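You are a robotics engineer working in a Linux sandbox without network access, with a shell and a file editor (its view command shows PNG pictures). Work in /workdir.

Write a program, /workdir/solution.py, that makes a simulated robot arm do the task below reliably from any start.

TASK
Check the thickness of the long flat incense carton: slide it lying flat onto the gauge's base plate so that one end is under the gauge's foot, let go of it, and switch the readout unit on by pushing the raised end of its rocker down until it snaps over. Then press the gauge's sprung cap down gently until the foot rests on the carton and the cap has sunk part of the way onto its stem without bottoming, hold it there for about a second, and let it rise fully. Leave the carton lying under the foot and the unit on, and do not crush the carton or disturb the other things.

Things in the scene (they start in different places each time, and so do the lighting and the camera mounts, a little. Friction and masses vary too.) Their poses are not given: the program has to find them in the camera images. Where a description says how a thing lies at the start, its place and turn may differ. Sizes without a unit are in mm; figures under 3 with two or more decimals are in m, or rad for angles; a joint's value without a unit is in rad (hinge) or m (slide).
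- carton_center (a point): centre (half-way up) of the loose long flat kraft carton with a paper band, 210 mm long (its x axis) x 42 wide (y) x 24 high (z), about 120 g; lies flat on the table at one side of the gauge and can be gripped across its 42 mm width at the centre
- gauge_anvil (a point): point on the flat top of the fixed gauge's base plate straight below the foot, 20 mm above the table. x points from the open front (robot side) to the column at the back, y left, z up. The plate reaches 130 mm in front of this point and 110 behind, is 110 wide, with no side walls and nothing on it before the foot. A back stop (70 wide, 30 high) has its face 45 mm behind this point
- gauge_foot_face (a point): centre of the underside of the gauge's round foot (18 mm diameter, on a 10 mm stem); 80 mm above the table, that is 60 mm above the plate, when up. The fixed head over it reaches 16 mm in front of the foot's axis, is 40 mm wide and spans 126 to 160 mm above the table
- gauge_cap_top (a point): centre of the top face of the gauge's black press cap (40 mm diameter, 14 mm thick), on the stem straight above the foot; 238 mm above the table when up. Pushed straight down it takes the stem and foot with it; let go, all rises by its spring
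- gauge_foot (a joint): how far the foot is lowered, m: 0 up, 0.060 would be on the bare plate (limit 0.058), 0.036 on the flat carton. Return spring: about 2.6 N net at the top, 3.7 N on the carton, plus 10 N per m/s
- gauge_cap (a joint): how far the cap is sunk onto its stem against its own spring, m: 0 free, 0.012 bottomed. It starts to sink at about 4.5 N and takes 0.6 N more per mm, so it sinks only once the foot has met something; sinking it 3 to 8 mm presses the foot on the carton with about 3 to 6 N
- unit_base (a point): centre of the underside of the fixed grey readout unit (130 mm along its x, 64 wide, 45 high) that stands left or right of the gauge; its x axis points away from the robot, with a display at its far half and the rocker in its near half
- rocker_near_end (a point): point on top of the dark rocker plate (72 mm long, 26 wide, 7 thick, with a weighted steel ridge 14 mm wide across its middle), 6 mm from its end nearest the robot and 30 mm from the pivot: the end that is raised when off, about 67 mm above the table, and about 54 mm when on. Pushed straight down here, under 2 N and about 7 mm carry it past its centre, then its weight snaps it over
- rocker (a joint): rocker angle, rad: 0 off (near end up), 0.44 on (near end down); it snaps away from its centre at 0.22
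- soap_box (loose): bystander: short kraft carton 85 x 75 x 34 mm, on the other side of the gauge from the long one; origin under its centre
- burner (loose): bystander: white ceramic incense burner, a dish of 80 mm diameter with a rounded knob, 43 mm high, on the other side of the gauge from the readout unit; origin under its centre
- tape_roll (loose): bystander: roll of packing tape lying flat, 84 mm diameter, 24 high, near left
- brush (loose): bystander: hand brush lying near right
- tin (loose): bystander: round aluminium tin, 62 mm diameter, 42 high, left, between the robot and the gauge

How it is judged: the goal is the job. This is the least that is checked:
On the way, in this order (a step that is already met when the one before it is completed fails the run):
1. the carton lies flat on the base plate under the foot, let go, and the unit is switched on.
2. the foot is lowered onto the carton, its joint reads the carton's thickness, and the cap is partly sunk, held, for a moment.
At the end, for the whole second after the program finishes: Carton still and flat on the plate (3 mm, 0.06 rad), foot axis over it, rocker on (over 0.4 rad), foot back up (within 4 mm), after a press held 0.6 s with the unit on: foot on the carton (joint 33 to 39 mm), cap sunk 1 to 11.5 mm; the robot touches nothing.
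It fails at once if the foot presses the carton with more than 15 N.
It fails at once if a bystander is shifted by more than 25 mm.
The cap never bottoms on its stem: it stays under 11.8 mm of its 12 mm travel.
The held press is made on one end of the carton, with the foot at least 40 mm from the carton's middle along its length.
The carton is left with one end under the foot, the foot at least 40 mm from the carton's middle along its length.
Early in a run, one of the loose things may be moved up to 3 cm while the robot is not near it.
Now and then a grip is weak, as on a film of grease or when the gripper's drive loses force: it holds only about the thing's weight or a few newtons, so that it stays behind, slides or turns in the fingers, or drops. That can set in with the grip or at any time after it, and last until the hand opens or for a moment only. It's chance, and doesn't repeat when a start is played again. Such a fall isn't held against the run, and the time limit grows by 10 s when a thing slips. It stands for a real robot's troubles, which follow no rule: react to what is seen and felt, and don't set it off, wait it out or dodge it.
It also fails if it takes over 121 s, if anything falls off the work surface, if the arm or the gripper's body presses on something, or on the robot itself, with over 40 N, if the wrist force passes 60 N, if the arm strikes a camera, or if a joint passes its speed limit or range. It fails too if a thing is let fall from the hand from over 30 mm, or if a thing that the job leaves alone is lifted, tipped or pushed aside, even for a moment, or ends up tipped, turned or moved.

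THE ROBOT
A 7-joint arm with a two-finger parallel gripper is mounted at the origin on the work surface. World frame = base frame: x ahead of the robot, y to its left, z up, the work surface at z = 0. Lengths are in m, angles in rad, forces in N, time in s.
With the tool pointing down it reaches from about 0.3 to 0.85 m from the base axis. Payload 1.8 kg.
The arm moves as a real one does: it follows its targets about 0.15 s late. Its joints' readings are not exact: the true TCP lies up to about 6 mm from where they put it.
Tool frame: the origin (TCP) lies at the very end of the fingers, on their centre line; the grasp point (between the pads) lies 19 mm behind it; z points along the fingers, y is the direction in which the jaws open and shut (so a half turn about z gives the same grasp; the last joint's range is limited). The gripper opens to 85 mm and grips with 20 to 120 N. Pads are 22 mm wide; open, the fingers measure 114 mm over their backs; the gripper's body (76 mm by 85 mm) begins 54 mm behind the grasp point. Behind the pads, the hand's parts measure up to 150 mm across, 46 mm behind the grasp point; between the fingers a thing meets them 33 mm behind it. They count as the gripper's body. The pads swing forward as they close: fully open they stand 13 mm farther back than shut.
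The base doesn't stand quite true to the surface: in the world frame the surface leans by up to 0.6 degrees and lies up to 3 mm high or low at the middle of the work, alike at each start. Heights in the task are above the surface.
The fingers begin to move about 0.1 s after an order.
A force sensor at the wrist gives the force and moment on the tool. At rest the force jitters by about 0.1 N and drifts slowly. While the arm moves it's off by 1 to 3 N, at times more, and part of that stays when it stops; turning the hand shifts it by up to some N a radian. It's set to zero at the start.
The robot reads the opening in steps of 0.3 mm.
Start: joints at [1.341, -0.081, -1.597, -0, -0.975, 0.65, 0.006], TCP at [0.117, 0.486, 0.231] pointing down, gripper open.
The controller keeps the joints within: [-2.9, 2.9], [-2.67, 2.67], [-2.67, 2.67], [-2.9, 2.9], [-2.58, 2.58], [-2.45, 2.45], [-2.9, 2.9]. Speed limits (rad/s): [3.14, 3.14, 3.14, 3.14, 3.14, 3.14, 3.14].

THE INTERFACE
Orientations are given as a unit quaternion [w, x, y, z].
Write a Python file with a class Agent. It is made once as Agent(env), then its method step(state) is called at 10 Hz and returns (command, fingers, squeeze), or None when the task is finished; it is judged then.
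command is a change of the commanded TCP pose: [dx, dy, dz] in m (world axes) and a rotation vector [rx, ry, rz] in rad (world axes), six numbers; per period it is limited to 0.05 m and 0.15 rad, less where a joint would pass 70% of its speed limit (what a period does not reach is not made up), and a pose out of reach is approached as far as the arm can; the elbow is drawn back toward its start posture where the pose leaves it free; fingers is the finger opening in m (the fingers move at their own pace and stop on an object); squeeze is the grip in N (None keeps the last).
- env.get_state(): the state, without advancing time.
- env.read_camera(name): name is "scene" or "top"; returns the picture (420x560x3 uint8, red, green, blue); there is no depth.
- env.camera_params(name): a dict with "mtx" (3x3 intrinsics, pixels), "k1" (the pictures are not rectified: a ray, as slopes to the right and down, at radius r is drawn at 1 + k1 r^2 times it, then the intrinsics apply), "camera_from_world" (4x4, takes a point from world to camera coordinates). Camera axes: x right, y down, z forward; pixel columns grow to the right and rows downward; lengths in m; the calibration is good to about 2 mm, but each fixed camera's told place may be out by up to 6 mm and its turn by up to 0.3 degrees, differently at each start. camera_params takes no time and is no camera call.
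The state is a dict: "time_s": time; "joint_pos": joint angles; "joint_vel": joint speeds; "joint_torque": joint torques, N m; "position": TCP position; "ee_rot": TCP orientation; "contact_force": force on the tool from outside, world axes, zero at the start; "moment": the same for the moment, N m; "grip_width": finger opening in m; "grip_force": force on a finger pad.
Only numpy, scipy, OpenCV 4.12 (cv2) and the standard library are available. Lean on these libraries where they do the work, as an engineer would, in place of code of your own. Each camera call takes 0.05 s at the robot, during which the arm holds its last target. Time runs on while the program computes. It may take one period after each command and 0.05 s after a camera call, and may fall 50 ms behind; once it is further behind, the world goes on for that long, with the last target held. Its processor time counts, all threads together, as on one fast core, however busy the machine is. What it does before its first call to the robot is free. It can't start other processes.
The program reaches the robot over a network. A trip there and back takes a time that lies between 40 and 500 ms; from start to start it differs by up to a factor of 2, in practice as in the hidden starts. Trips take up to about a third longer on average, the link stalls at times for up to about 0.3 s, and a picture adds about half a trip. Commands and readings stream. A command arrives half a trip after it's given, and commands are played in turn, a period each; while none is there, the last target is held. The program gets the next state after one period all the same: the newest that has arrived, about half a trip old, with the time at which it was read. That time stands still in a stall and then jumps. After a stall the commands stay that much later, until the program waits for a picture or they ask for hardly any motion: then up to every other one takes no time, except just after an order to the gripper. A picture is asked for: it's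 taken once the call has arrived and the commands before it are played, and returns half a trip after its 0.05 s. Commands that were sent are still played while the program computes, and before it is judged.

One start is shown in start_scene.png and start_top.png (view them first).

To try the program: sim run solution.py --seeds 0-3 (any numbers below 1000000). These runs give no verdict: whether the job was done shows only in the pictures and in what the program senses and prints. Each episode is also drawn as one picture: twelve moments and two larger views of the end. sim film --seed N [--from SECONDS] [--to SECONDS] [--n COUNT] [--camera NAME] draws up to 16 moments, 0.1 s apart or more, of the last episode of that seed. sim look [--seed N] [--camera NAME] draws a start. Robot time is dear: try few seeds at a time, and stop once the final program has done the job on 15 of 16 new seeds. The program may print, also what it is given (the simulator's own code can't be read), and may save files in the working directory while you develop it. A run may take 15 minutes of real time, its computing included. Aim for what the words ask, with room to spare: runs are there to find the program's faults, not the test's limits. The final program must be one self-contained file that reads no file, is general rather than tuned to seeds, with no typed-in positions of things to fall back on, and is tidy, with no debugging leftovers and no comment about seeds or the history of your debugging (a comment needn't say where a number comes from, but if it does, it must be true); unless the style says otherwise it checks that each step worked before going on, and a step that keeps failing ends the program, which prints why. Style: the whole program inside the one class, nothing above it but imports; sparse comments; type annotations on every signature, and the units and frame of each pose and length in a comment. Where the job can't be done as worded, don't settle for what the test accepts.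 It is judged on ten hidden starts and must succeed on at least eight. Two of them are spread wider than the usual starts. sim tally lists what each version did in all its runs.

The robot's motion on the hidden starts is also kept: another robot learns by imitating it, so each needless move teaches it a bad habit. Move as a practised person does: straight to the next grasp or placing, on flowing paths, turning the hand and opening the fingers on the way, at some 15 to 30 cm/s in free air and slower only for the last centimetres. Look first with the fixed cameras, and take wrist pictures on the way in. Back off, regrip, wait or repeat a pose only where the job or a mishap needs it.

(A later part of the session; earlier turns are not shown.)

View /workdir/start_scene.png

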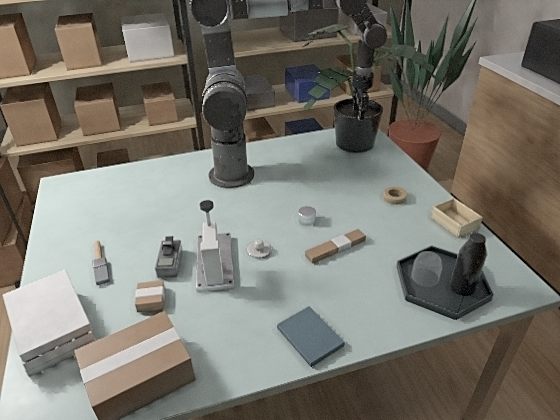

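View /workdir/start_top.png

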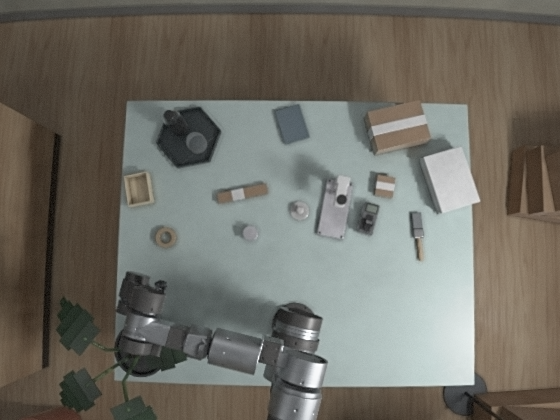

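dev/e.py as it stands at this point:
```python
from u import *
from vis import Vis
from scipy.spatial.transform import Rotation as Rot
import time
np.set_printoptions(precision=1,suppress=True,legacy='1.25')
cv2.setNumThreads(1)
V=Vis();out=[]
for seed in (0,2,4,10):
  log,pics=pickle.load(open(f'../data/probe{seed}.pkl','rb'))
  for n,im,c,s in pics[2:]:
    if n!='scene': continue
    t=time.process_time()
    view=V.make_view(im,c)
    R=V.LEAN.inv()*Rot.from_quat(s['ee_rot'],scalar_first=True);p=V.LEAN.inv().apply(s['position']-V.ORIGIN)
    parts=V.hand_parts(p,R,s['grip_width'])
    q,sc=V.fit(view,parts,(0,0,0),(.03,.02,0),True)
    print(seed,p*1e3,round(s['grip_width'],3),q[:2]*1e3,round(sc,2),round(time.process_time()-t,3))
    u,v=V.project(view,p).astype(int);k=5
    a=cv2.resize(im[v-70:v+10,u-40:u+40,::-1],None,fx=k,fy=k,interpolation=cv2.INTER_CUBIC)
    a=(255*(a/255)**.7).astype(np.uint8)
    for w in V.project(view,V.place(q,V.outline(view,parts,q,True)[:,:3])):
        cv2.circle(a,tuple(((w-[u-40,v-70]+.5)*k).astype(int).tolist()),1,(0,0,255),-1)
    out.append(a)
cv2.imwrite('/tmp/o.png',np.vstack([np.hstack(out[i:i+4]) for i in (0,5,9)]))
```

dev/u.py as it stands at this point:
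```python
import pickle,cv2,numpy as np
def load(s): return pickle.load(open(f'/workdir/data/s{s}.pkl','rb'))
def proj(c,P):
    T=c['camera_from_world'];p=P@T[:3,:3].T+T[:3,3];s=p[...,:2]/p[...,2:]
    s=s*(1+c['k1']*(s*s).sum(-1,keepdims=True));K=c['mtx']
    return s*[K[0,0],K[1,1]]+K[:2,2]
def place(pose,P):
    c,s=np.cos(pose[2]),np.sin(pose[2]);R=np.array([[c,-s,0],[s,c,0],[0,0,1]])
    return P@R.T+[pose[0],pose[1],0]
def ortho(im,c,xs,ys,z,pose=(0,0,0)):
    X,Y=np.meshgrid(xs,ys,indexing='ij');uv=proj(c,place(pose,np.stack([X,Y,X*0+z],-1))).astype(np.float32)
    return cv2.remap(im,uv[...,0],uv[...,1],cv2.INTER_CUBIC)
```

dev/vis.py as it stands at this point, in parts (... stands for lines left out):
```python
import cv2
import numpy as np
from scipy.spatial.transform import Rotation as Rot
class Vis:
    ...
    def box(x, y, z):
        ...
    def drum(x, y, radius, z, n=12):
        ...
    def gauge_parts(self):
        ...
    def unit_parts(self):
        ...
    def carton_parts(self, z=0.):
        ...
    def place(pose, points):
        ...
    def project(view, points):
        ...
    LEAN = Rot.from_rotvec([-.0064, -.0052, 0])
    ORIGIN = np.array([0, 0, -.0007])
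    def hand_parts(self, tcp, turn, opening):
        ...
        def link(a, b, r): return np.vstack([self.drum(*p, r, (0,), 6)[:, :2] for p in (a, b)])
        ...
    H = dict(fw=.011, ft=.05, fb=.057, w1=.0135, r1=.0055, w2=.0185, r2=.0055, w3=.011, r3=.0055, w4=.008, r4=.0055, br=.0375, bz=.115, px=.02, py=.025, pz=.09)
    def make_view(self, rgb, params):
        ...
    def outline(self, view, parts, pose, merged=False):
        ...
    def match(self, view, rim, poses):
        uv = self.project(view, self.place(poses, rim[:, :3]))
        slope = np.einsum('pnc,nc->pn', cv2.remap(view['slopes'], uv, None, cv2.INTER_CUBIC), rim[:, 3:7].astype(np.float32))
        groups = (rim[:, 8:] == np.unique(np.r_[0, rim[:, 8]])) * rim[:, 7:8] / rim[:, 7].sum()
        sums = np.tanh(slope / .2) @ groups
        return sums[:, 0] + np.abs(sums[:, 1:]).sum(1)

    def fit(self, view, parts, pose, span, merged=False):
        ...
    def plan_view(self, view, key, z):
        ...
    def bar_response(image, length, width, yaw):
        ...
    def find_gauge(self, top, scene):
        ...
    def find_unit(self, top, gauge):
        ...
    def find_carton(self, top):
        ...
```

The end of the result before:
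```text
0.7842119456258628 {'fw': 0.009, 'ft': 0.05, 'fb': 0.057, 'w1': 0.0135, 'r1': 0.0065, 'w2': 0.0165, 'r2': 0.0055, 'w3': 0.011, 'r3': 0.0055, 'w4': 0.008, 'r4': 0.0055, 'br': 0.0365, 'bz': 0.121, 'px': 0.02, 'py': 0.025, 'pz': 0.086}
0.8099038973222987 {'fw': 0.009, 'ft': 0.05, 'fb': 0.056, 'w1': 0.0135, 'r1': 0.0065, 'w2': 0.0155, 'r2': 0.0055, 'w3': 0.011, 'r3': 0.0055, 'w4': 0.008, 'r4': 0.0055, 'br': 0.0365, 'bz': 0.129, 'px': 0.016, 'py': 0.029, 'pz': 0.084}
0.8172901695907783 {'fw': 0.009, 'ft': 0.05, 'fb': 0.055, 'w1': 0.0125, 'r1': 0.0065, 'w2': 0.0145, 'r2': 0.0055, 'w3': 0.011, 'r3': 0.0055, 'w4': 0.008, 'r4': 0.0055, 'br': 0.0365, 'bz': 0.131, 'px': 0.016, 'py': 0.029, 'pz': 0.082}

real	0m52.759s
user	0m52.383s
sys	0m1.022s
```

```bash
cd /workdir/dev; sed -i "s/    H = dict.*/    H = dict(fw=.010, ft=.05, fb=.056, w1=.013, r1=.006, w2=.015, r2=.006, w3=.011, r3=.006, w4=.008, r4=.006, br=.037, bz=.13, px=.016, py=.029, pz=.083)/" vis.py; python e.py
```

View /tmp/o.png

```text
0 [ 362.5 -144.6   87. ] 0.085 [-22.5   5.6] 0.85 0.061
0 [ 362.6 -144.6   87.1] 0.085 [-18.8   5.2] 0.85 0.056
0 [ 362.4 -144.6   87. ] 0.064 [-18.4   5.6] 0.88 0.059
0 [ 362.4 -144.6   87. ] 0.0 [-19.9   5.6] 0.86 0.037
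0 [ 362.4 -144.4   86.6] 0.0 [-18.4   5.6] 0.88 0.045
2 [289.6 339.7 121.9] 0.064 [-7.5  4.1] 0.79 0.048
2 [290.4 340.   62.1] 0.0 [-10.1   5.2] 0.87 0.057
2 [719.2 218.8 116.4] 0.064 [-4.5  3.8] 0.66 0.057
2 [720.6 219.5  59.3] 0.0 [-5.6  3.4] 0.65 0.051
2 [ 722.4 -200.8  118.5] 0.064 [-1.5  6.4] 0.88 0.058
2 [ 719.9 -200.2   55.8] 0.0 [-2.6  5.6] 0.85 0.058
2 [ 300.9 -350.7  117.8] 0.064 [0.4 9.4] 0.88 0.063
2 [ 300.3 -350.6   57.7] 0.0 [-3.  10.1] 0.87 0.064
4 [289.5 339.7 121.8] 0.064 [-19.1   2.3] 0.74 0.058
4 [290.5 340.   62.1] 0.0 [-20.2   1.5] 0.82 0.047
4 [719.1 218.7 116.3] 0.064 [-11.6   0.8] 0.76 0.06
4 [720.7 219.5  59.4] 0.0 [-13.1   0.4] 0.82 0.055
4 [ 722.3 -200.9  118.1] 0.064 [-11.3   1.9] 0.86 0.07
4 [ 720.  -200.2   55.9] 0.0 [-11.6   0.8] 0.85 0.061
4 [ 301.  -350.7  117.8] 0.064 [-13.5   1.9] 0.89 0.059
4 [ 300.3 -350.6   57.7] 0.0 [-15.8   2.6] 0.82 0.056
10 [289.7 339.7 122.4] 0.064 [-2.3  4.1] 0.77 0.062
10 [290.4 339.9  62.1] 0.0 [-3.   4.5] 0.84 0.061
10 [719.4 218.9 116.5] 0.064 [0.4 3.4] 0.69 0.072
10 [720.5 219.5  59.1] 0.0 [-1.5  3.8] 0.6 0.059
10 [ 722.2 -200.9  117.9] 0.064 [0.4 6.4] 0.8 0.065
10 [ 719.7 -200.2   55.6] 0.0 [-0.8  5.6] 0.82 0.064
10 [ 300.9 -350.7  117.8] 0.064 [2.6 9.4] 0.86 0.064
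10 [ 300.3 -350.4   57.6] 0.0 [ 0.8 10.1] 0.82 0.06
```

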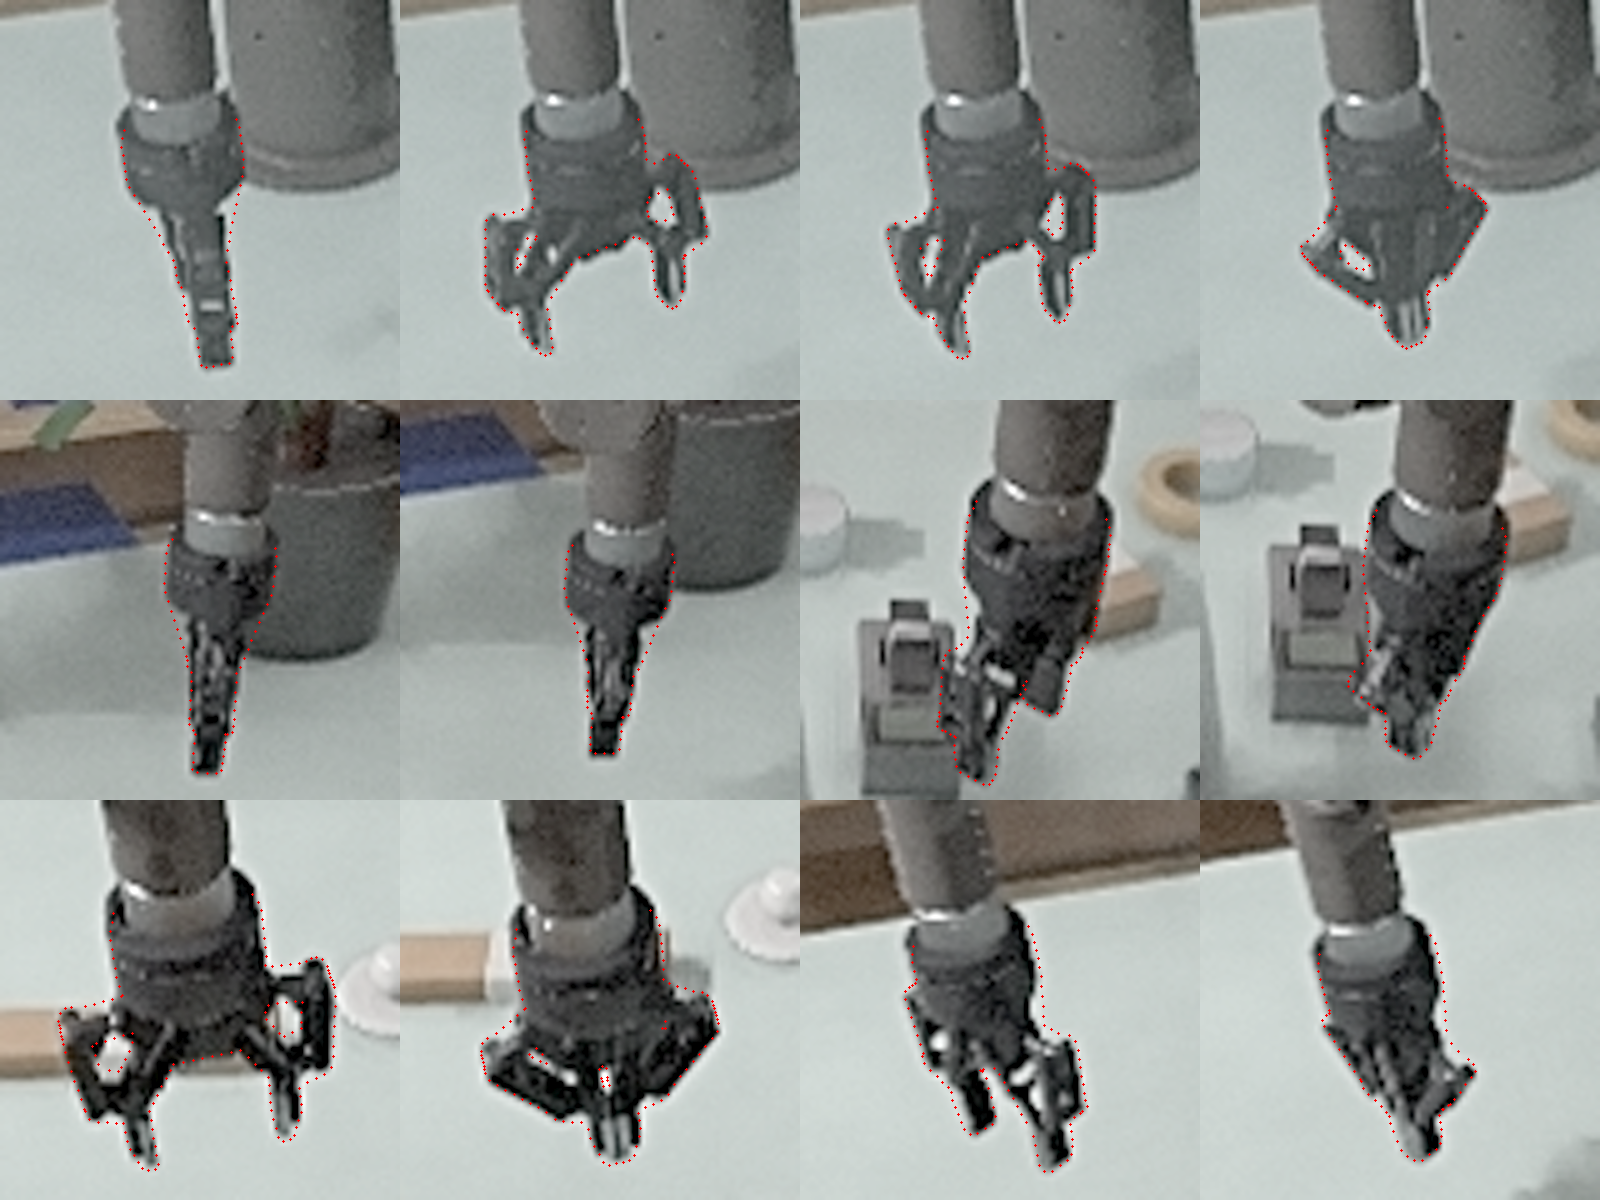

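```bash
cd /workdir; cat > solution.py <<'E'
from collections.abc import Callable, Generator, Iterator, Sequence
from itertools import product
from typing import Any

import cv2
import numpy as np
from scipy.spatial.transform import Rotation


class Agent:
    """Slides the carton under the gauge, switches the readout on and presses the cap.

    Lengths are in m, angles in rad, forces in N. A pose is (x, y, z, yaw) in the surface frame:
    the world frame levelled onto the work surface. A thing's pose is its place as the top camera
    sees it; reach() turns that into the TCP pose that the arm must be told. The hand points down.
    """

    Steps = Generator[None, None, Any]  # yields once per control period
    Part = tuple[np.ndarray, str, float]  # convex solid: corners (m, thing's frame), shade, weight
    View = dict[str, Any]

    PERIOD = 0.1  # s
    START = np.array([0.117, 0.486, 0.231])  # m, world frame: the TCP's first target
    LEAN = Rotation.from_rotvec([-0.0064, -0.0052, 0.0])  # surface frame in the world frame
    ORIGIN = np.array([0.0, 0.0, -0.0007])  # m, surface frame's origin in the world frame

    FAST, NEAR = 0.28, 0.12  # m/s
    TURN = 1.2  # rad/s
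    OPEN = 0.062  # m, finger opening around the carton
    SQUEEZE = 20.0  # N
    TRIES = 4

    # m above the surface
    PLATE, HOVER, CRUISE = 0.020, 0.085, 0.095
    ROCKER_TIP, CAP_TOP = 0.068, 0.238
    GRIP = 0.003  # m, TCP above the carton's underside
    LAND, SEAT = 0.122, 0.077  # m, carton's centre in front of the foot at touch-down and at rest
    ROCKER_X = -0.052  # m, unit frame: where the rocker is pushed
    ROCKER_PUSH = 0.0105  # m, down from the first touch
    FOOT_TRAVEL, CAP_SINK = 0.036, 0.0055  # m
    CAP_PRELOAD, CAP_RATE = 4.5, 600.0  # N, N/m

    def __init__(self, env: Any) -> None:
        cv2.setNumThreads(1)
        self.env = env
        self.job = self.run()
        self.state: dict[str, Any] = {}
        self.target = self.sent = self.tcp = np.zeros(4)  # TCP poses, surface frame
        self.fingers = self.OPEN
        self.trace: list[tuple[float, float]] = []  # TCP height (m, surface frame), upward force
        self.scene_shift = np.zeros(3)  # m, surface frame: scene camera's places less top camera's
        self.hand_shift = np.zeros(4)  # m, surface frame: seen TCP less the arm's reading of it
        self.gauge = self.unit = self.carton = np.zeros(4)  # poses, surface frame
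        self.gauge_parts = [
            (self.drum(0, 0, 0.0204, (0.224, 0.238)), "dark", 2.0),
            (self.box((-0.016, 0.104), (-0.02, 0.02), (0.126, 0.16)), "any", 0.0),
            (self.box((0.07, 0.104), (-0.025, 0.025), (0.02, 0.16)), "any", 1.0),
            *[(self.drum(x, y, 0.005, (0.021,), 6), "dark", 4.0)
              for x, y in product((-0.12, 0.1), (-0.045, 0.045))],
            (self.box((-0.13, 0.11), (-0.055, 0.055), (0.02,)), "any", 0.7)]
        self.unit_parts = [
            (self.box((-0.023, -0.009), (-0.013, 0.013), (0.068,)), "light", 1.0),
            (self.box((0.028, 0.057), (-0.022, 0.022), (0.046,)), "light", 2.0),
            (self.box((-0.065, 0.065), (-0.032, 0.032), (0.0, 0.045)), "dark", 1.0)]
        self.carton_parts = [(self.box((-0.105, 0.105), (-0.021, 0.021), (0.0, 0.024)), "kraft", 1.0)]

    def step(self, state: dict[str, Any]) -> tuple[np.ndarray, float, float] | None:
        first = not self.state
        self.sense(state)
        if first:
            self.target = self.sent = np.r_[self.LEAN.inv().apply(self.START - self.ORIGIN), self.tcp[3]]
        try:
            next(self.job)
        except StopIteration:
            return None
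        except RuntimeError as reason:
            print(f"Stopped: {reason}")
            return None
        change, self.sent = self.target - self.sent, self.target
        turn = self.LEAN * Rotation.from_euler("z", change[3]) * (Rotation.identity() if first else self.LEAN.inv())
        return np.r_[self.LEAN.apply(change[:3]), turn.as_rotvec()], self.fingers, self.SQUEEZE

    def sense(self, state: dict[str, Any]) -> None:
        self.state = state
        self.attitude = self.LEAN.inv() * Rotation.from_quat(state["ee_rot"], scalar_first=True)
        x, y, _ = self.attitude.apply([1, 0, 0])
        self.tcp = np.r_[self.LEAN.inv().apply(state["position"] - self.ORIGIN), np.arctan2(y, x)]
        self.trace.append((self.tcp[2], state["contact_force"][2]))

    # The job

    def run(self) -> Steps:
        self.survey()
        yield from self.retry(self.load_gauge, "the carton could not be laid under the foot")
        yield from self.retry(self.switch_on, "the rocker did not snap over")
        yield from self.retry(self.press_cap, "the foot could not be held on the carton")
        print("Done: carton under the foot, unit on, thickness checked.")

    def retry(self, action: Callable[[bool], Steps], failure: str) -> Steps:
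        for attempt in range(self.TRIES):
            if (yield from action(attempt > 0)):
                return
        raise RuntimeError(failure)

    def survey(self) -> None:
        for _ in range(self.TRIES):
            top, scene = self.look("top"), self.look("scene")
            self.gauge, gauge_score = self.find_gauge(top, scene)
            self.unit, unit_score = self.find_unit(top)
            self.carton, carton_score = self.find_carton([top], 0.0)
            self.note("survey", self.gauge, gauge_score, self.unit, unit_score, self.carton, carton_score)
            if gauge_score > 0.25 and unit_score > 0.15 and carton_score > 0.2:
                seen, score = self.fit([scene], self.gauge_parts, self.gauge, (0.036, 0.024, 0, 0))
                self.scene_shift = (seen - self.gauge)[:3]
                self.note("scene", self.scene_shift, score)
                return
        raise RuntimeError("the gauge, the unit and the carton were not all found")

    def load_gauge(self, again: bool) -> Steps:
        if again:
            yield from self.search_carton()
        grip = yield from self.pick()
        if grip is None or not (yield from self.slide_in(grip)):
            return False
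        yield from self.go_to_rocker()
        scene = self.look("scene")
        self.locate_hand(scene)
        return self.carton_seated([self.look("top"), scene])

    def pick(self) -> Steps:
        """Closes on the carton; returns where it is held (m along its x, from its centre) or None."""
        self.fingers = self.OPEN
        self.carton[3] = self.grasp_yaw()
        grip = self.grasp_place()
        hover = self.reach(self.carton, grip, self.HOVER)
        height = max(self.target[2], hover[2] + 0.02)
        yield from self.follow(self.route(self.target + [0, 0, height - self.target[2], 0], hover + [0, 0, 0.02, 0])
                               + [(hover, self.FAST)])
        yield from self.wait(1)
        scene = self.look("scene")
        self.locate_hand(scene)
        self.carton, score = self.fit([scene], self.carton_parts, self.carton, (0.039, 0.039, 0, 0.12))
        self.note("carton", self.carton, score)
        if score < 0.15:
            print("The carton is not where it was seen.")
            return None
        grasp = self.reach(self.carton, grip, self.GRIP)
        yield from self.follow([(grasp + [0, 0, 0.062, 0], self.NEAR), (grasp + [0, 0, 0.012, 0], 0.16), (grasp, 0.06)])
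        self.fingers = 0.0
        yield from self.wait(4)
        return grip

    def grasp_yaw(self) -> float:
        """Of the carton's two headings, the one that needs least turning within the last joint's range."""
        bearing = np.arctan2(self.carton[1], self.carton[0])
        yaws = [yaw for yaw in self.carton[3] + np.pi * np.arange(-2, 3) if abs(yaw - bearing) < 2.55]
        return min(yaws, key=lambda yaw: abs(yaw - self.target[3]) + 2 * abs(yaw - self.gauge[3]))

    def grasp_place(self) -> float:
        """The place nearest the carton's centre (m along its x) that keeps the hand off the gauge's head."""
        for grip in np.arange(0, -0.07, -0.005):
            if self.clearance(self.reach(self.carton, grip, 0)[None], False) > 0.015:
                return grip
        raise RuntimeError("the carton lies too near the gauge's column to be gripped")

    def slide_in(self, grip: float) -> Steps:
        def lost() -> bool:
            return self.state["grip_width"] < 0.036

        level = self.PLATE + self.GRIP - 0.0004
        land, seat = (self.reach(self.gauge, grip - ahead, level) for ahead in (self.LAND, self.SEAT))
        lifted = np.r_[self.target[:2], self.CRUISE, self.target[3]]
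        above = self.reach(self.gauge, grip - self.LAND - 0.022, self.CRUISE)
        self.trace.clear()
        carry = self.route(lifted, above, True) + [(land + [0, 0, 0.012, 0], 0.16), (land, 0.04)]
        yield from self.follow(carry, lost)
        free = np.median([force for _, force in self.trace[-12:]])
        give = 0.0
        for pose in self.timed([(seat, 0.06)]):
            if lost():
                break
            # Rest the carton on the plate with a light touch.
            give += np.clip((self.trace[-1][1] - free - 2.5) * 2e-5, -0.0001, 0.0005)
            self.target = pose + [0, 0, give, 0]
            yield
        held = not lost()
        self.fingers = self.OPEN
        yield from self.wait(3)
        if not held:
            print("The carton slipped from the fingers.")
        return held

    def go_to_rocker(self) -> Steps:
        hover = self.reach(self.unit, self.ROCKER_X, self.HOVER + 0.015)
        hover[3] = self.gauge[3]
        for self.target in self.timed(self.route(np.r_[self.target[:2], hover[2], self.target[3]], hover)):
            if self.target[2] > self.PLATE + 0.04:
                self.fingers = 0.0
            yield
        yield from self.wait(1)

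    def carton_seated(self, views: list[View]) -> bool:
        expected = np.r_[self.place(self.gauge, np.array([[-self.SEAT - 0.02, 0, self.PLATE]]))[0], self.gauge[3]]
        pose, score = self.fit(views, self.carton_parts, expected, (0.045, 0.021, 0, 0.12))
        along, across, _ = Rotation.from_euler("z", -pose[3]).apply(self.gauge[:3] - pose[:3])
        self.note("seated", along, across, pose[3] - self.gauge[3], score)
        if score > 0.1:
            self.carton = pose
            if 0.05 < along < 0.095 and abs(across) < 0.013:
                return True
        print("The carton's end is not under the foot.")
        return False

    def search_carton(self) -> Steps:
        """Swings the arm out of the cameras' way and finds the carton again."""
        bearing = np.arctan2(self.carton[1], self.carton[0])
        for side in (-np.sign(bearing), np.sign(bearing)):
            aside = bearing + 0.8 * side
            raised = np.r_[self.target[:2], 0.13, self.target[3]]
            yield from self.follow(self.route(raised, np.r_[0.33 * np.cos(aside), 0.33 * np.sin(aside), 0.13, aside]))
            pose, score = self.find_carton([self.look("top"), self.look("scene")], 0.021)
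            self.note("search", pose, score)
            if score > 0.15:
                self.carton = pose
                return
        raise RuntimeError("the carton is nowhere to be seen")

    def switch_on(self, again: bool) -> Steps:
        push = self.reach(self.unit, self.ROCKER_X, self.ROCKER_TIP)
        push[3] = self.target[3]
        self.trace.clear()
        yield from self.follow([(push + [0, 0, 0.008, 0], 0.08), (push - [0, 0, self.ROCKER_PUSH, 0], 0.025)])
        yield from self.wait(6)
        return True

    def press_cap(self, again: bool) -> Steps:
        top = self.reach(self.gauge, 0, self.CAP_TOP)
        out = self.target[:2] - top[:2]
        beside = top + np.r_[0.06 * out / np.linalg.norm(out), 0.03, 0]
        down = top - [0, 0, self.FOOT_TRAVEL + self.CAP_SINK, 0]
        yield from self.follow([(np.r_[self.target[:2], 0.1, top[3]], self.FAST), (beside, self.FAST),
                                (top + [0, 0, 0.028, 0], 0.18), (top + [0, 0, 0.006, 0], 0.08), (down, 0.04)])
        yield from self.wait(10)
        yield from self.follow([(top, 0.06), (top + [0, 0, 0.04, 0], self.NEAR)])
        yield from self.wait(6)
        self.look("scene"); self.look("top")
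        return True

    def note(self, *a) -> None:
        pass

    # Motion

    def reach(self, thing: np.ndarray, x: float, z: float) -> np.ndarray:
        """TCP pose (surface frame) at the point (x, 0, z) of a thing's frame (m), turned as the thing is."""
        return np.r_[self.place(thing, np.array([[x, 0, z]]))[0], thing[3]] - self.hand_shift

    def clearance(self, poses: np.ndarray, loaded: bool) -> float:
        """Least level gap (m) between the gauge's upper works and the hand, with its load, at these TCP poses."""
        discs = [(0, 0, 0.038), (0, 0.052, 0.02), (0, -0.052, 0.02)]  # m, tool frame: x, y, radius
        if loaded:
            discs += [(x, 0, 0.022) for x in np.linspace(-0.088, 0.088, 7)]
        discs = np.array(discs)
        points = self.place(poses + self.hand_shift, discs * [1, 1, 0])[:, :, None, :2]
        tower = self.place(self.gauge, np.linspace([0.004, 0, 0], [0.09, 0, 0], 5))[:, :2]
        return float((np.linalg.norm(points - tower, axis=-1).min(2) - discs[:, 2] - 0.022).min())

    def route(self, start: np.ndarray, end: np.ndarray, loaded: bool = False) -> list[tuple[np.ndarray, float]]:
        """Legs between two TCP poses (surface frame), bowed just enough to pass the gauge and the arm's base."""
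        def margins(poses: np.ndarray) -> np.ndarray:
            return np.array([self.clearance(poses, loaded) - 0.03, np.hypot(poses[:, 0], poses[:, 1]).min() - 0.31])

        t = np.linspace(0, 1, 21)[:, None]
        chord = end - start
        normal = np.array([-chord[1], chord[0], 0, 0]) / (np.hypot(*chord[:2]) + 1e-9)
        needed = np.minimum(margins(np.array([start, end])) - 0.002, 0)
        bows = sorted(np.arange(-0.2, 0.21, 0.01), key=abs)
        paths = [start + t * chord + 4 * t * (1 - t) * bow * normal for bow in bows]
        return [(pose, self.FAST) for pose in max(paths, key=lambda path: min(0, *(margins(path) - needed)))]

    def timed(self, legs: list[tuple[np.ndarray, float]]) -> Iterator[np.ndarray]:
        """One TCP pose per period along the legs (end pose in the surface frame, m/s), with rounded corners."""
        poses = np.array([self.target] + [pose for pose, _ in legs])
        moves = np.diff(poses, axis=0)
        spans = np.maximum(np.linalg.norm(moves[:, :3], axis=1) / [v for _, v in legs], abs(moves[:, 3]) / self.TURN)
        times = np.r_[0, np.cumsum(spans + 1e-6)]
        window = np.array([1, 2, 3, 2, 1]) / 9
        ticks = np.arange(-3, times[-1] / self.PERIOD + 5) * self.PERIOD
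        return iter(np.transpose([np.convolve(np.interp(ticks, times, axis), window, "valid") for axis in poses.T]))

    def follow(self, legs: list[tuple[np.ndarray, float]], stop: Callable[[], bool] = bool) -> Steps:
        for pose in self.timed(legs):
            if stop():
                return
            self.target = pose
            yield

    def wait(self, periods: int) -> Steps:
        for _ in range(periods):
            yield

    # Vision

    def look(self, camera: str) -> View:
        rgb = self.env.read_camera(camera).astype(np.float32) + 15
        self.sense(self.env.get_state())
        params = self.env.camera_params(camera)
        frame = np.eye(4)
        frame[:3, :3] = self.LEAN.as_matrix()
        frame[:3, 3] = self.ORIGIN + (self.scene_shift if camera == "scene" else 0)
        light, kraft = cv2.split(cv2.transform(cv2.log(rgb), np.array([[1, 1, 1], [6, -4.5, -1.5]]) / 3))
        soft = cv2.GaussianBlur(cv2.merge([cv2.exp(light) / 120, kraft]), (0, 0), 0.7)
        slopes = cv2.merge([cv2.Sobel(soft, -1, *axis, ksize=1, scale=0.5) for axis in ((1, 0), (0, 1))])
        return dict(params, extrinsics=params["camera_from_world"] @ frame, light=light, kraft=kraft, slopes=slopes)

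    def find_gauge(self, top: View, scene: View) -> tuple[np.ndarray, float]:
        """Starts from dark spots that both cameras put at the cap's height."""
        spots = []
        for view in (top, scene):
            grid, light = self.plan(view, "light", self.CAP_TOP - 0.004)
            spots.append(cv2.GaussianBlur(light, (0, 0), 5.6) - cv2.GaussianBlur(light, (0, 0), 2))
        spot = spots[0] + np.minimum(spots[0], cv2.dilate(spots[1], np.ones((15, 9))))
        guesses = [np.r_[grid[cell], 0, yaw] for cell in self.peaks(spot, 3) for yaw in (-0.4, 0, 0.4)]
        return self.best_fit([top], self.gauge_parts, guesses, (0.003, 0.003, 0, 0.2))

    def find_unit(self, top: View) -> tuple[np.ndarray, float]:
        grid, light = self.plan(top, "light", 0.04)
        distance = np.linalg.norm(grid - self.gauge[:2], axis=2)
        dark = -self.bar_contrast(light, 0.13, 0.064, self.gauge[3]) * ((distance > 0.08) & (distance < 0.32))
        guesses = [np.r_[grid[cell], 0, self.gauge[3]] for cell in self.peaks(dark, 4)]
        return self.best_fit([top], self.unit_parts, guesses, (0.009, 0.009, 0, 0.36))

    def find_carton(self, views: list[View], rise: float) -> tuple[np.ndarray, float]:
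        """The carton's underside may lie up to twice rise (m) above the surface."""
        grid, kraft = self.plan(views[0], "kraft", 0.02 + rise)
        wide = cv2.getStructuringElement(cv2.MORPH_ELLIPSE, (13, 13))
        narrow = np.minimum(cv2.morphologyEx(cv2.blur(kraft, (2, 2), anchor=(0, 0)), cv2.MORPH_TOPHAT, wide), 0.5)
        yaws = np.arange(16) * np.pi / 16
        bars = np.array([self.bar_contrast(narrow, 0.21, 0.042, yaw) for yaw in yaws])
        guesses = [np.r_[grid[cell], rise, yaws[bars.argmax(0)[cell]]] for cell in self.peaks(bars.max(0), 4)]
        return self.best_fit(views, self.carton_parts, guesses, (0.012, 0.012, rise, 0.12))

    def locate_hand(self, scene: View) -> None:
        """Measures hand_shift from the hand's outline; a poor view leaves it as it was."""
        parts = [(self.tcp[:3] + self.attitude.apply(corners), shade, weight)
                 for corners, shade, weight in self.hand_parts(self.state["grip_width"])]
        shift, score = self.fit([scene], parts, self.hand_shift, (0.027, 0.021, 0, 0), merged=True)
        self.note("hand", shift, score, self.tcp - self.target)
        if score > 0.3:
            self.hand_shift = shift

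    def hand_parts(self, opening: float) -> list[Part]:
        """The gripper at a finger opening (m); corners in m, tool frame."""
        def link(*joints: np.ndarray) -> np.ndarray:
            return np.vstack([self.drum(*joint, 0.006, (0,), 6)[:, :2] for joint in joints])

        # Joints of one finger's linkage, as (y, z).
        inner, outer = np.array([0.0132, -0.1017]), np.array([0.0306, -0.1077])
        angle = np.arcsin((opening / 2 - 0.0057) / 0.0575)
        pin = inner + 0.0575 * np.array([np.sin(angle), np.cos(angle)])
        knuckle = pin + [0.018, -0.0065]
        elbow = outer + 0.0317 * np.array([np.cos(0.58 - angle), np.sin(0.58 - angle)])
        pad = pin + [[-0.0075, 0.0445], [0, 0.0445], [0.006, 0.024], [0.006, 0.006], [-0.0075, 0.006]]
        profiles = [(pad, 0.01, 3.0), (link(pin, knuckle), 0.013, 1.0), (link(pin, inner), 0.015, 1.0),
                    (link(knuckle, elbow), 0.011, 1.0), (link(elbow, outer), 0.008, 1.0)]
        parts = [(np.array([[x, side * y, z] for y, z in profile for x in (-half, half)]), "dark", weight)
                 for profile, half, weight in profiles for side in (-1, 1)]
        body = np.vstack([self.drum(0, 0, 0.037, (-0.16, -0.13)), self.box((-0.016, 0.016), (-0.029, 0.029), (-0.083,))])
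        return parts + [(body, "dark", 1.0), (self.drum(0, 0, 0.033, (-0.26, -0.16)), "dark", 0.0)]

    def best_fit(self, views: list[View], parts: list[Part], guesses: list[np.ndarray],
                 span: Sequence[float]) -> tuple[np.ndarray, float]:
        pose, _ = max((self.fit(views, parts, guess, span, rounds=1) for guess in guesses), key=lambda fit: fit[1])
        return self.fit(views, parts, pose, np.minimum(span, (0.006, 0.006, 0.006, 0.04)))

    def fit(self, views: list[View], parts: list[Part], pose: np.ndarray, span: Sequence[float],
            merged: bool = False, rounds: int = 4) -> tuple[np.ndarray, float]:
        """The pose within span (m, m, m, rad; surface frame) whose outline best lies on the pictures' edges."""
        step = np.array([0.003, 0.003, 0.003, 0.04])
        counts = np.round(np.asarray(span) / step).astype(int)
        for k in range(rounds):
            if k < 2:
                rims = [self.outline(view, parts, pose, merged) for view in views]
            poses = pose + (np.indices(2 * counts + 1).reshape(4, -1).T - counts) * step
            scores = np.mean([self.match(view, rim, poses) for view, rim in zip(views, rims)], axis=0)
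            pose, step, counts = poses[scores.argmax()], step / 2, np.minimum(counts, 1)
        return pose, float(scores.max())

    def outline(self, view: View, parts: list[Part], pose: np.ndarray, merged: bool) -> np.ndarray:
        """Samples the parts' outlines. Earlier parts hide later ones; merged parts share one outline.

        Each row: point (m, thing's frame), expected image slopes (4), weight, and a label that is
        zero where the sign of the contrast is known and otherwise names the edge.
        """
        pixels = [self.project(view, self.place(pose, corners)) for corners, _, _ in parts]
        hulls = [cv2.convexHull(uv, returnPoints=False)[:, 0] for uv in pixels]
        rows = []
        for k, ((corners, shade, weight), uv, a) in enumerate(zip(parts, pixels, hulls)):
            if weight == 0:
                continue
            b = np.roll(a, -1)
            length = np.linalg.norm(uv[b] - uv[a], axis=1) + 1e-6
            count = (length / 2.5).astype(int) + 1
            edge = np.repeat(np.arange(len(a)), count)
            t = np.concatenate([(np.arange(n) + 0.5) / n for n in count])[:, None]
            inward = (uv[b] - uv[a])[:, ::-1] * [-1, 1] / length[:, None]
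            slopes = np.zeros((len(edge), 2, 2))
            slopes[:, :, int(shade == "kraft")] = -inward[edge] if shade == "dark" else inward[edge]
            covers = [pixels[i][hulls[i]] for i in range(len(parts) if merged else k) if i != k]
            seen = [all(cv2.pointPolygonTest(cover, p, True) < (0.05 if merged else -1) for cover in covers)
                    for p in ((1 - t) * uv[a[edge]] + t * uv[b[edge]]).tolist()]
            rows.append(np.c_[(1 - t) * corners[a[edge]] + t * corners[b[edge]], slopes.reshape(-1, 4),
                              weight * (length / count)[edge], (100 * k + edge + 1) * (shade == "any")][seen])
        return np.vstack(rows).astype(np.float32)

    def match(self, view: View, rim: np.ndarray, poses: np.ndarray) -> np.ndarray:
        """Mean edge contrast (at most 1) along the outline, for each pose (surface frame)."""
        uv = self.project(view, self.place(poses.astype(np.float32), rim[:, :3]))
        kind = cv2.INTER_LINEAR if len(poses) > 100 else cv2.INTER_CUBIC
        contrast = np.einsum("pnc,nc->pn", cv2.remap(view["slopes"], uv, None, kind), rim[:, 3:7])
        groups = (rim[:, 8:] == np.unique(np.r_[0, rim[:, 8]])) * rim[:, 7:8] / rim[:, 7].sum()
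        sums = np.tanh(contrast / 0.2) @ groups
        return sums[:, 0] + abs(sums[:, 1:]).sum(1)

    def plan(self, view: View, channel: str, z: float) -> tuple[np.ndarray, np.ndarray]:
        """A 5 mm grid of (x, y) (m, surface frame) over the arm's reach, and the picture on it at height z (m)."""
        grid = np.dstack(np.mgrid[0.2:0.9:0.005, -0.65:0.65:0.005])
        uv = self.project(view, np.dstack([grid, np.full(grid.shape[:2], z)]))
        return grid, cv2.remap(view[channel], uv, None, cv2.INTER_LINEAR)

    @staticmethod
    def bar_contrast(plan: np.ndarray, length: float, width: float, yaw: float) -> np.ndarray:
        """Mean of the plan inside a rectangle (m; yaw in the surface frame) less that just around it."""
        x, y = np.mgrid[-27:28, -27:28] * 0.005
        along, across = x * np.cos(yaw) + y * np.sin(yaw), y * np.cos(yaw) - x * np.sin(yaw)
        gap = np.maximum(abs(along) - length / 2, abs(across) - width / 2)
        inside, around = gap < 0, (gap > 0.004) & (gap < 0.024)
        return cv2.filter2D(plan, -1, (inside / inside.sum() - around / around.sum()).astype(np.float32))

    @staticmethod
    def peaks(plan: np.ndarray, count: int) -> list[tuple[int, int]]:
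        rows, columns = np.nonzero(plan == cv2.dilate(plan, np.ones((17, 17))))
        return [(rows[k], columns[k]) for k in np.argsort(-plan[rows, columns])[:count]]

    @staticmethod
    def project(view: View, points: np.ndarray) -> np.ndarray:
        """Pixels of points (m, surface frame)."""
        p = cv2.transform(points.reshape(-1, 1, 3).astype(np.float32), view["extrinsics"][:3]).reshape(points.shape)
        u, v = p[..., 0] / p[..., 2], p[..., 1] / p[..., 2]
        bend = 1 + float(view["k1"]) * (u * u + v * v)
        (fx, _, cx), (_, fy, cy), _ = view["mtx"].tolist()
        return np.stack([fx * bend * u + cx, fy * bend * v + cy], axis=-1)

    @staticmethod
    def place(poses: np.ndarray, points: np.ndarray) -> np.ndarray:
        """Points (m, thing's frame) in the surface frame, for one pose of the thing or for many."""
        px, py, pz, yaw = np.moveaxis(poses, -1, 0)[..., None]
        x, y, z = points.T
        c, s = np.cos(yaw), np.sin(yaw)
        return np.stack([px + c * x - s * y, py + s * x + c * y, pz + z], axis=-1)

    @staticmethod
    def box(xs: Sequence[float], ys: Sequence[float], zs: Sequence[float]) -> np.ndarray:
        """Corners of a box between these bounds (m, thing's frame)."""
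        return np.array(list(product(xs, ys, zs)))

    @staticmethod
    def drum(x: float, y: float, radius: float, zs: Sequence[float], sides: int = 12) -> np.ndarray:
        """Corners of an upright cylinder (m, thing's frame)."""
        angles = np.arange(sides) * 2 * np.pi / sides
        return np.array([[x + radius * np.cos(a), y + radius * np.sin(a), z] for a in angles for z in zs])
E
cat > dev/off.py <<'E'
import sys,time;sys.path.insert(0,'/workdir')
from u import *
from solution import Agent
np.set_printoptions(precision=3,suppress=True,legacy='1.25',linewidth=200)
class Env:
    def __init__(s,d): s.d=d
    def read_camera(s,n): return s.d[n]
    def camera_params(s,n): return s.d[n+'_p']
    def get_state(s): return s.d['state']
out=[]
for s in range(24):
    d=load(s);A=Agent(Env(d))
    sc=[];of=A.fit
    def fit(*a,**k):
        r=of(*a,**k);sc.append(round(r[1],2));return r
    A.fit=fit
    t=time.process_time();A.survey();t=time.process_time()-t
    v=A.look('scene')
    dc=of([v],A.carton_parts,A.carton,(.039,.039,0,.12));du=of([v],A.unit_parts,A.unit,(.01,.01,0,0))
    print(s,A.gauge,sorted(sc[:9])[-3:],sc[9],'U',sc[10:15],'C',sc[15:20],'S',sc[20],round(t,2),(dc[0]-A.carton),round(dc[1],2),(du[0]-A.unit)[:2])
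    o=ortho(d['top'],d['top_p'],np.arange(-.14,.14,.001),np.arange(-.1,.1,.001),.03,A.carton[[0,1,3]])[...,::-1].copy()
    cv2.rectangle(o,(100-21,140-105),(100+21,140+105),(0,0,255));cv2.rectangle(o,(100-46,140-11),(100+46,140+11),(255,0,0));out.append(o)
cv2.imwrite('/tmp/o.png',np.vstack([np.hstack(out[i:i+8]) for i in (0,8,16)]))
E
cd dev; python off.py
```

View /tmp/o.png

```text
0 [ 0.513  0.058  0.    -0.295] [0.29, 0.29, 0.52] 0.57 U [0.35, 0.09, 0.16, 0.14, 0.38] C [0.34, 0.14, 0.1, 0.2, 0.36] S 0.64 0.39 [-0.001 -0.005  0.     0.02 ] 0.28 [0.    0.002]
1 [0.589 0.003 0.    0.265] [0.32, 0.32, 0.5] 0.53 U [0.41, 0.14, 0.14, 0.07, 0.45] C [0.34, 0.11, 0.07, 0.18, 0.35] S 0.61 0.35 [-0.005 -0.001  0.     0.   ] 0.36 [-0.002 -0.002]
2 [ 0.584  0.075  0.    -0.245] [0.27, 0.32, 0.47] 0.49 U [0.29, 0.08, 0.05, 0.18, 0.31] C [0.34, 0.18, 0.14, 0.13, 0.35] S 0.65 0.37 [0.    0.002 0.    0.005] 0.36 [-0.001  0.002]
3 [0.491 0.015 0.    0.05 ] [0.23, 0.27, 0.51] 0.52 U [0.32, 0.17, 0.13, 0.09, 0.35] C [0.33, 0.14, 0.2, 0.1, 0.35] S 0.61 0.38 [ 0.    -0.004  0.    -0.005] 0.33 [-0.003 -0.003]
4 [ 0.547 -0.01   0.    -0.26 ] [0.31, 0.31, 0.51] 0.56 U [0.34, 0.1, 0.06, 0.06, 0.37] C [0.34, 0.13, 0.2, 0.1, 0.36] S 0.64 0.39 [-0.002 -0.005  0.     0.015] 0.31 [-0.002  0.002]
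5 [ 0.553 -0.013  0.    -0.135] [0.29, 0.3, 0.47] 0.5 U [0.35, 0.13, 0.1, 0.2, 0.39] C [0.34, 0.12, 0.08, 0.18, 0.36] S 0.63 0.35 [-0.005 -0.003  0.     0.015] 0.38 [-0.001 -0.003]
6 [ 0.542  0.062  0.    -0.07 ] [0.18, 0.18, 0.42] 0.43 U [0.3, 0.12, 0.27, 0.15, 0.34] C [0.29, 0.11, 0.1, 0.09, 0.3] S 0.62 0.4 [0.002 0.002 0.    0.005] 0.36 [0.    0.002]
7 [ 0.611  0.12   0.    -0.16 ] [0.27, 0.43, 0.56] 0.57 U [0.35, 0.14, 0.17, 0.05, 0.38] C [0.35, 0.13, 0.2, 0.13, 0.36] S 0.56 0.35 [-0.003 -0.003  0.     0.01 ] 0.33 [ 0.002 -0.   ]
8 [ 0.579 -0.008  0.     0.165] [0.23, 0.41, 0.5] 0.53 U [0.32, 0.15, 0.15, 0.14, 0.36] C [0.33, 0.13, 0.19, 0.11, 0.34] S 0.64 0.38 [-0.004 -0.     0.    -0.015] 0.26 [-0.001 -0.001]
9 [0.529 0.083 0.    0.16 ] [0.3, 0.41, 0.51] 0.54 U [0.39, 0.14, 0.16, 0.11, 0.43] C [0.34, 0.13, 0.14, 0.13, 0.35] S 0.69 0.33 [-0.001 -0.002  0.     0.   ] 0.36 [-0.002 -0.002]
10 [ 0.602  0.066  0.    -0.215] [0.24, 0.44, 0.45] 0.49 U [0.28, 0.07, 0.05, 0.08, 0.3] C [0.33, 0.13, 0.18, 0.09, 0.34] S 0.6 0.43 [ 0.001 -0.001  0.     0.01 ] 0.24 [-0.001  0.   ]
11 [ 0.563  0.096  0.    -0.28 ] [0.33, 0.33, 0.6] 0.6 U [0.43, 0.14, 0.17, 0.21, 0.47] C [0.35, 0.14, 0.12, 0.19, 0.37] S 0.6 0.34 [-0.002 -0.002  0.     0.005] 0.37 [0.001 0.   ]
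12 [ 0.508  0.117  0.    -0.195] [0.28, 0.53, 0.53] 0.56 U [0.41, 0.06, 0.07, 0.19, 0.44] C [0.34, 0.13, 0.11, 0.2, 0.35] S 0.52 0.36 [-0.006  0.004  0.     0.005] 0.34 [-0.005 -0.   ]
13 [ 0.598 -0.018  0.    -0.145] [0.24, 0.27, 0.41] 0.44 U [0.32, 0.16, 0.06, 0.09, 0.35] C [0.3, 0.11, 0.11, 0.11, 0.32] S 0.6 0.37 [-0.003  0.003  0.     0.01 ] 0.35 [-0.003 -0.   ]
14 [ 0.602 -0.119  0.     0.215] [0.28, 0.4, 0.42] 0.45 U [0.27, 0.11, 0.15, 0.12, 0.37] C [0.35, 0.12, 0.07, 0.18, 0.36] S 0.65 0.4 [-0.003 -0.003  0.     0.   ] 0.28 [ 0.    -0.003]
15 [ 0.589  0.125  0.    -0.27 ] [0.26, 0.29, 0.49] 0.49 U [0.42, 0.11, 0.07, 0.14, 0.45] C [0.3, 0.11, 0.08, 0.09, 0.31] S 0.65 0.29 [-0.005  0.002  0.     0.01 ] 0.35 [-0.004  0.002]
16 [ 0.483  0.092  0.    -0.09 ] [0.27, 0.28, 0.48] 0.5 U [0.41, 0.18, 0.1, 0.07, 0.44] C [0.36, 0.09, 0.12, 0.12, 0.37] S 0.59 0.29 [-0.006  0.004  0.    -0.015] 0.35 [-0.006 -0.001]
17 [ 0.522  0.071  0.    -0.08 ] [0.21, 0.22, 0.45] 0.47 U [0.32, 0.08, 0.16, 0.1, 0.35] C [0.29, 0.1, 0.06, 0.16, 0.3] S 0.6 0.31 [-0.002  0.     0.     0.005] 0.37 [-0.001  0.   ]
18 [ 0.52   0.001  0.    -0.25 ] [0.29, 0.36, 0.52] 0.54 U [0.36, 0.09, 0.06, 0.12, 0.38] C [0.36, 0.13, 0.1, 0.19, 0.38] S 0.57 0.31 [-0.003  0.002  0.     0.005] 0.25 [-0.004 -0.   ]
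19 [ 0.602 -0.03   0.    -0.26 ] [0.26, 0.29, 0.46] 0.5 U [0.34, 0.13, 0.13, 0.05, 0.37] C [0.3, 0.13, 0.2, 0.13, 0.31] S 0.62 0.28 [-0.003  0.     0.     0.005] 0.39 [-0.002 -0.001]
20 [ 0.539 -0.122  0.     0.015] [0.25, 0.29, 0.49] 0.52 U [0.38, 0.14, 0.14, 0.12, 0.41] C [0.25, 0.09, 0.08, 0.17, 0.26] S 0.66 0.29 [-0.003  0.002  0.    -0.01 ] 0.3 [-0.002 -0.002]
21 [ 0.602  0.095  0.    -0.245] [0.26, 0.36, 0.51] 0.53 U [0.32, 0.11, 0.13, 0.06, 0.35] C [0.29, 0.13, 0.19, 0.13, 0.3] S 0.59 0.38 [-0.    -0.001  0.    -0.015] 0.33 [-0.    -0.001]
22 [ 0.525 -0.107  0.     0.09 ] [0.23, 0.27, 0.49] 0.51 U [0.46, 0.17, 0.18, 0.17, 0.49] C [0.34, 0.12, 0.08, 0.09, 0.35] S 0.63 0.32 [ 0.    -0.001  0.     0.015] 0.32 [ 0. -0.]
23 [ 0.519 -0.002  0.    -0.24 ] [0.28, 0.41, 0.53] 0.56 U [0.26, 0.05, 0.11, 0.09, 0.29] C [0.35, 0.12, 0.18, 0.08, 0.37] S 0.6 0.31 [ 0.    -0.003  0.    -0.01 ] 0.33 [-0.001  0.001]
```

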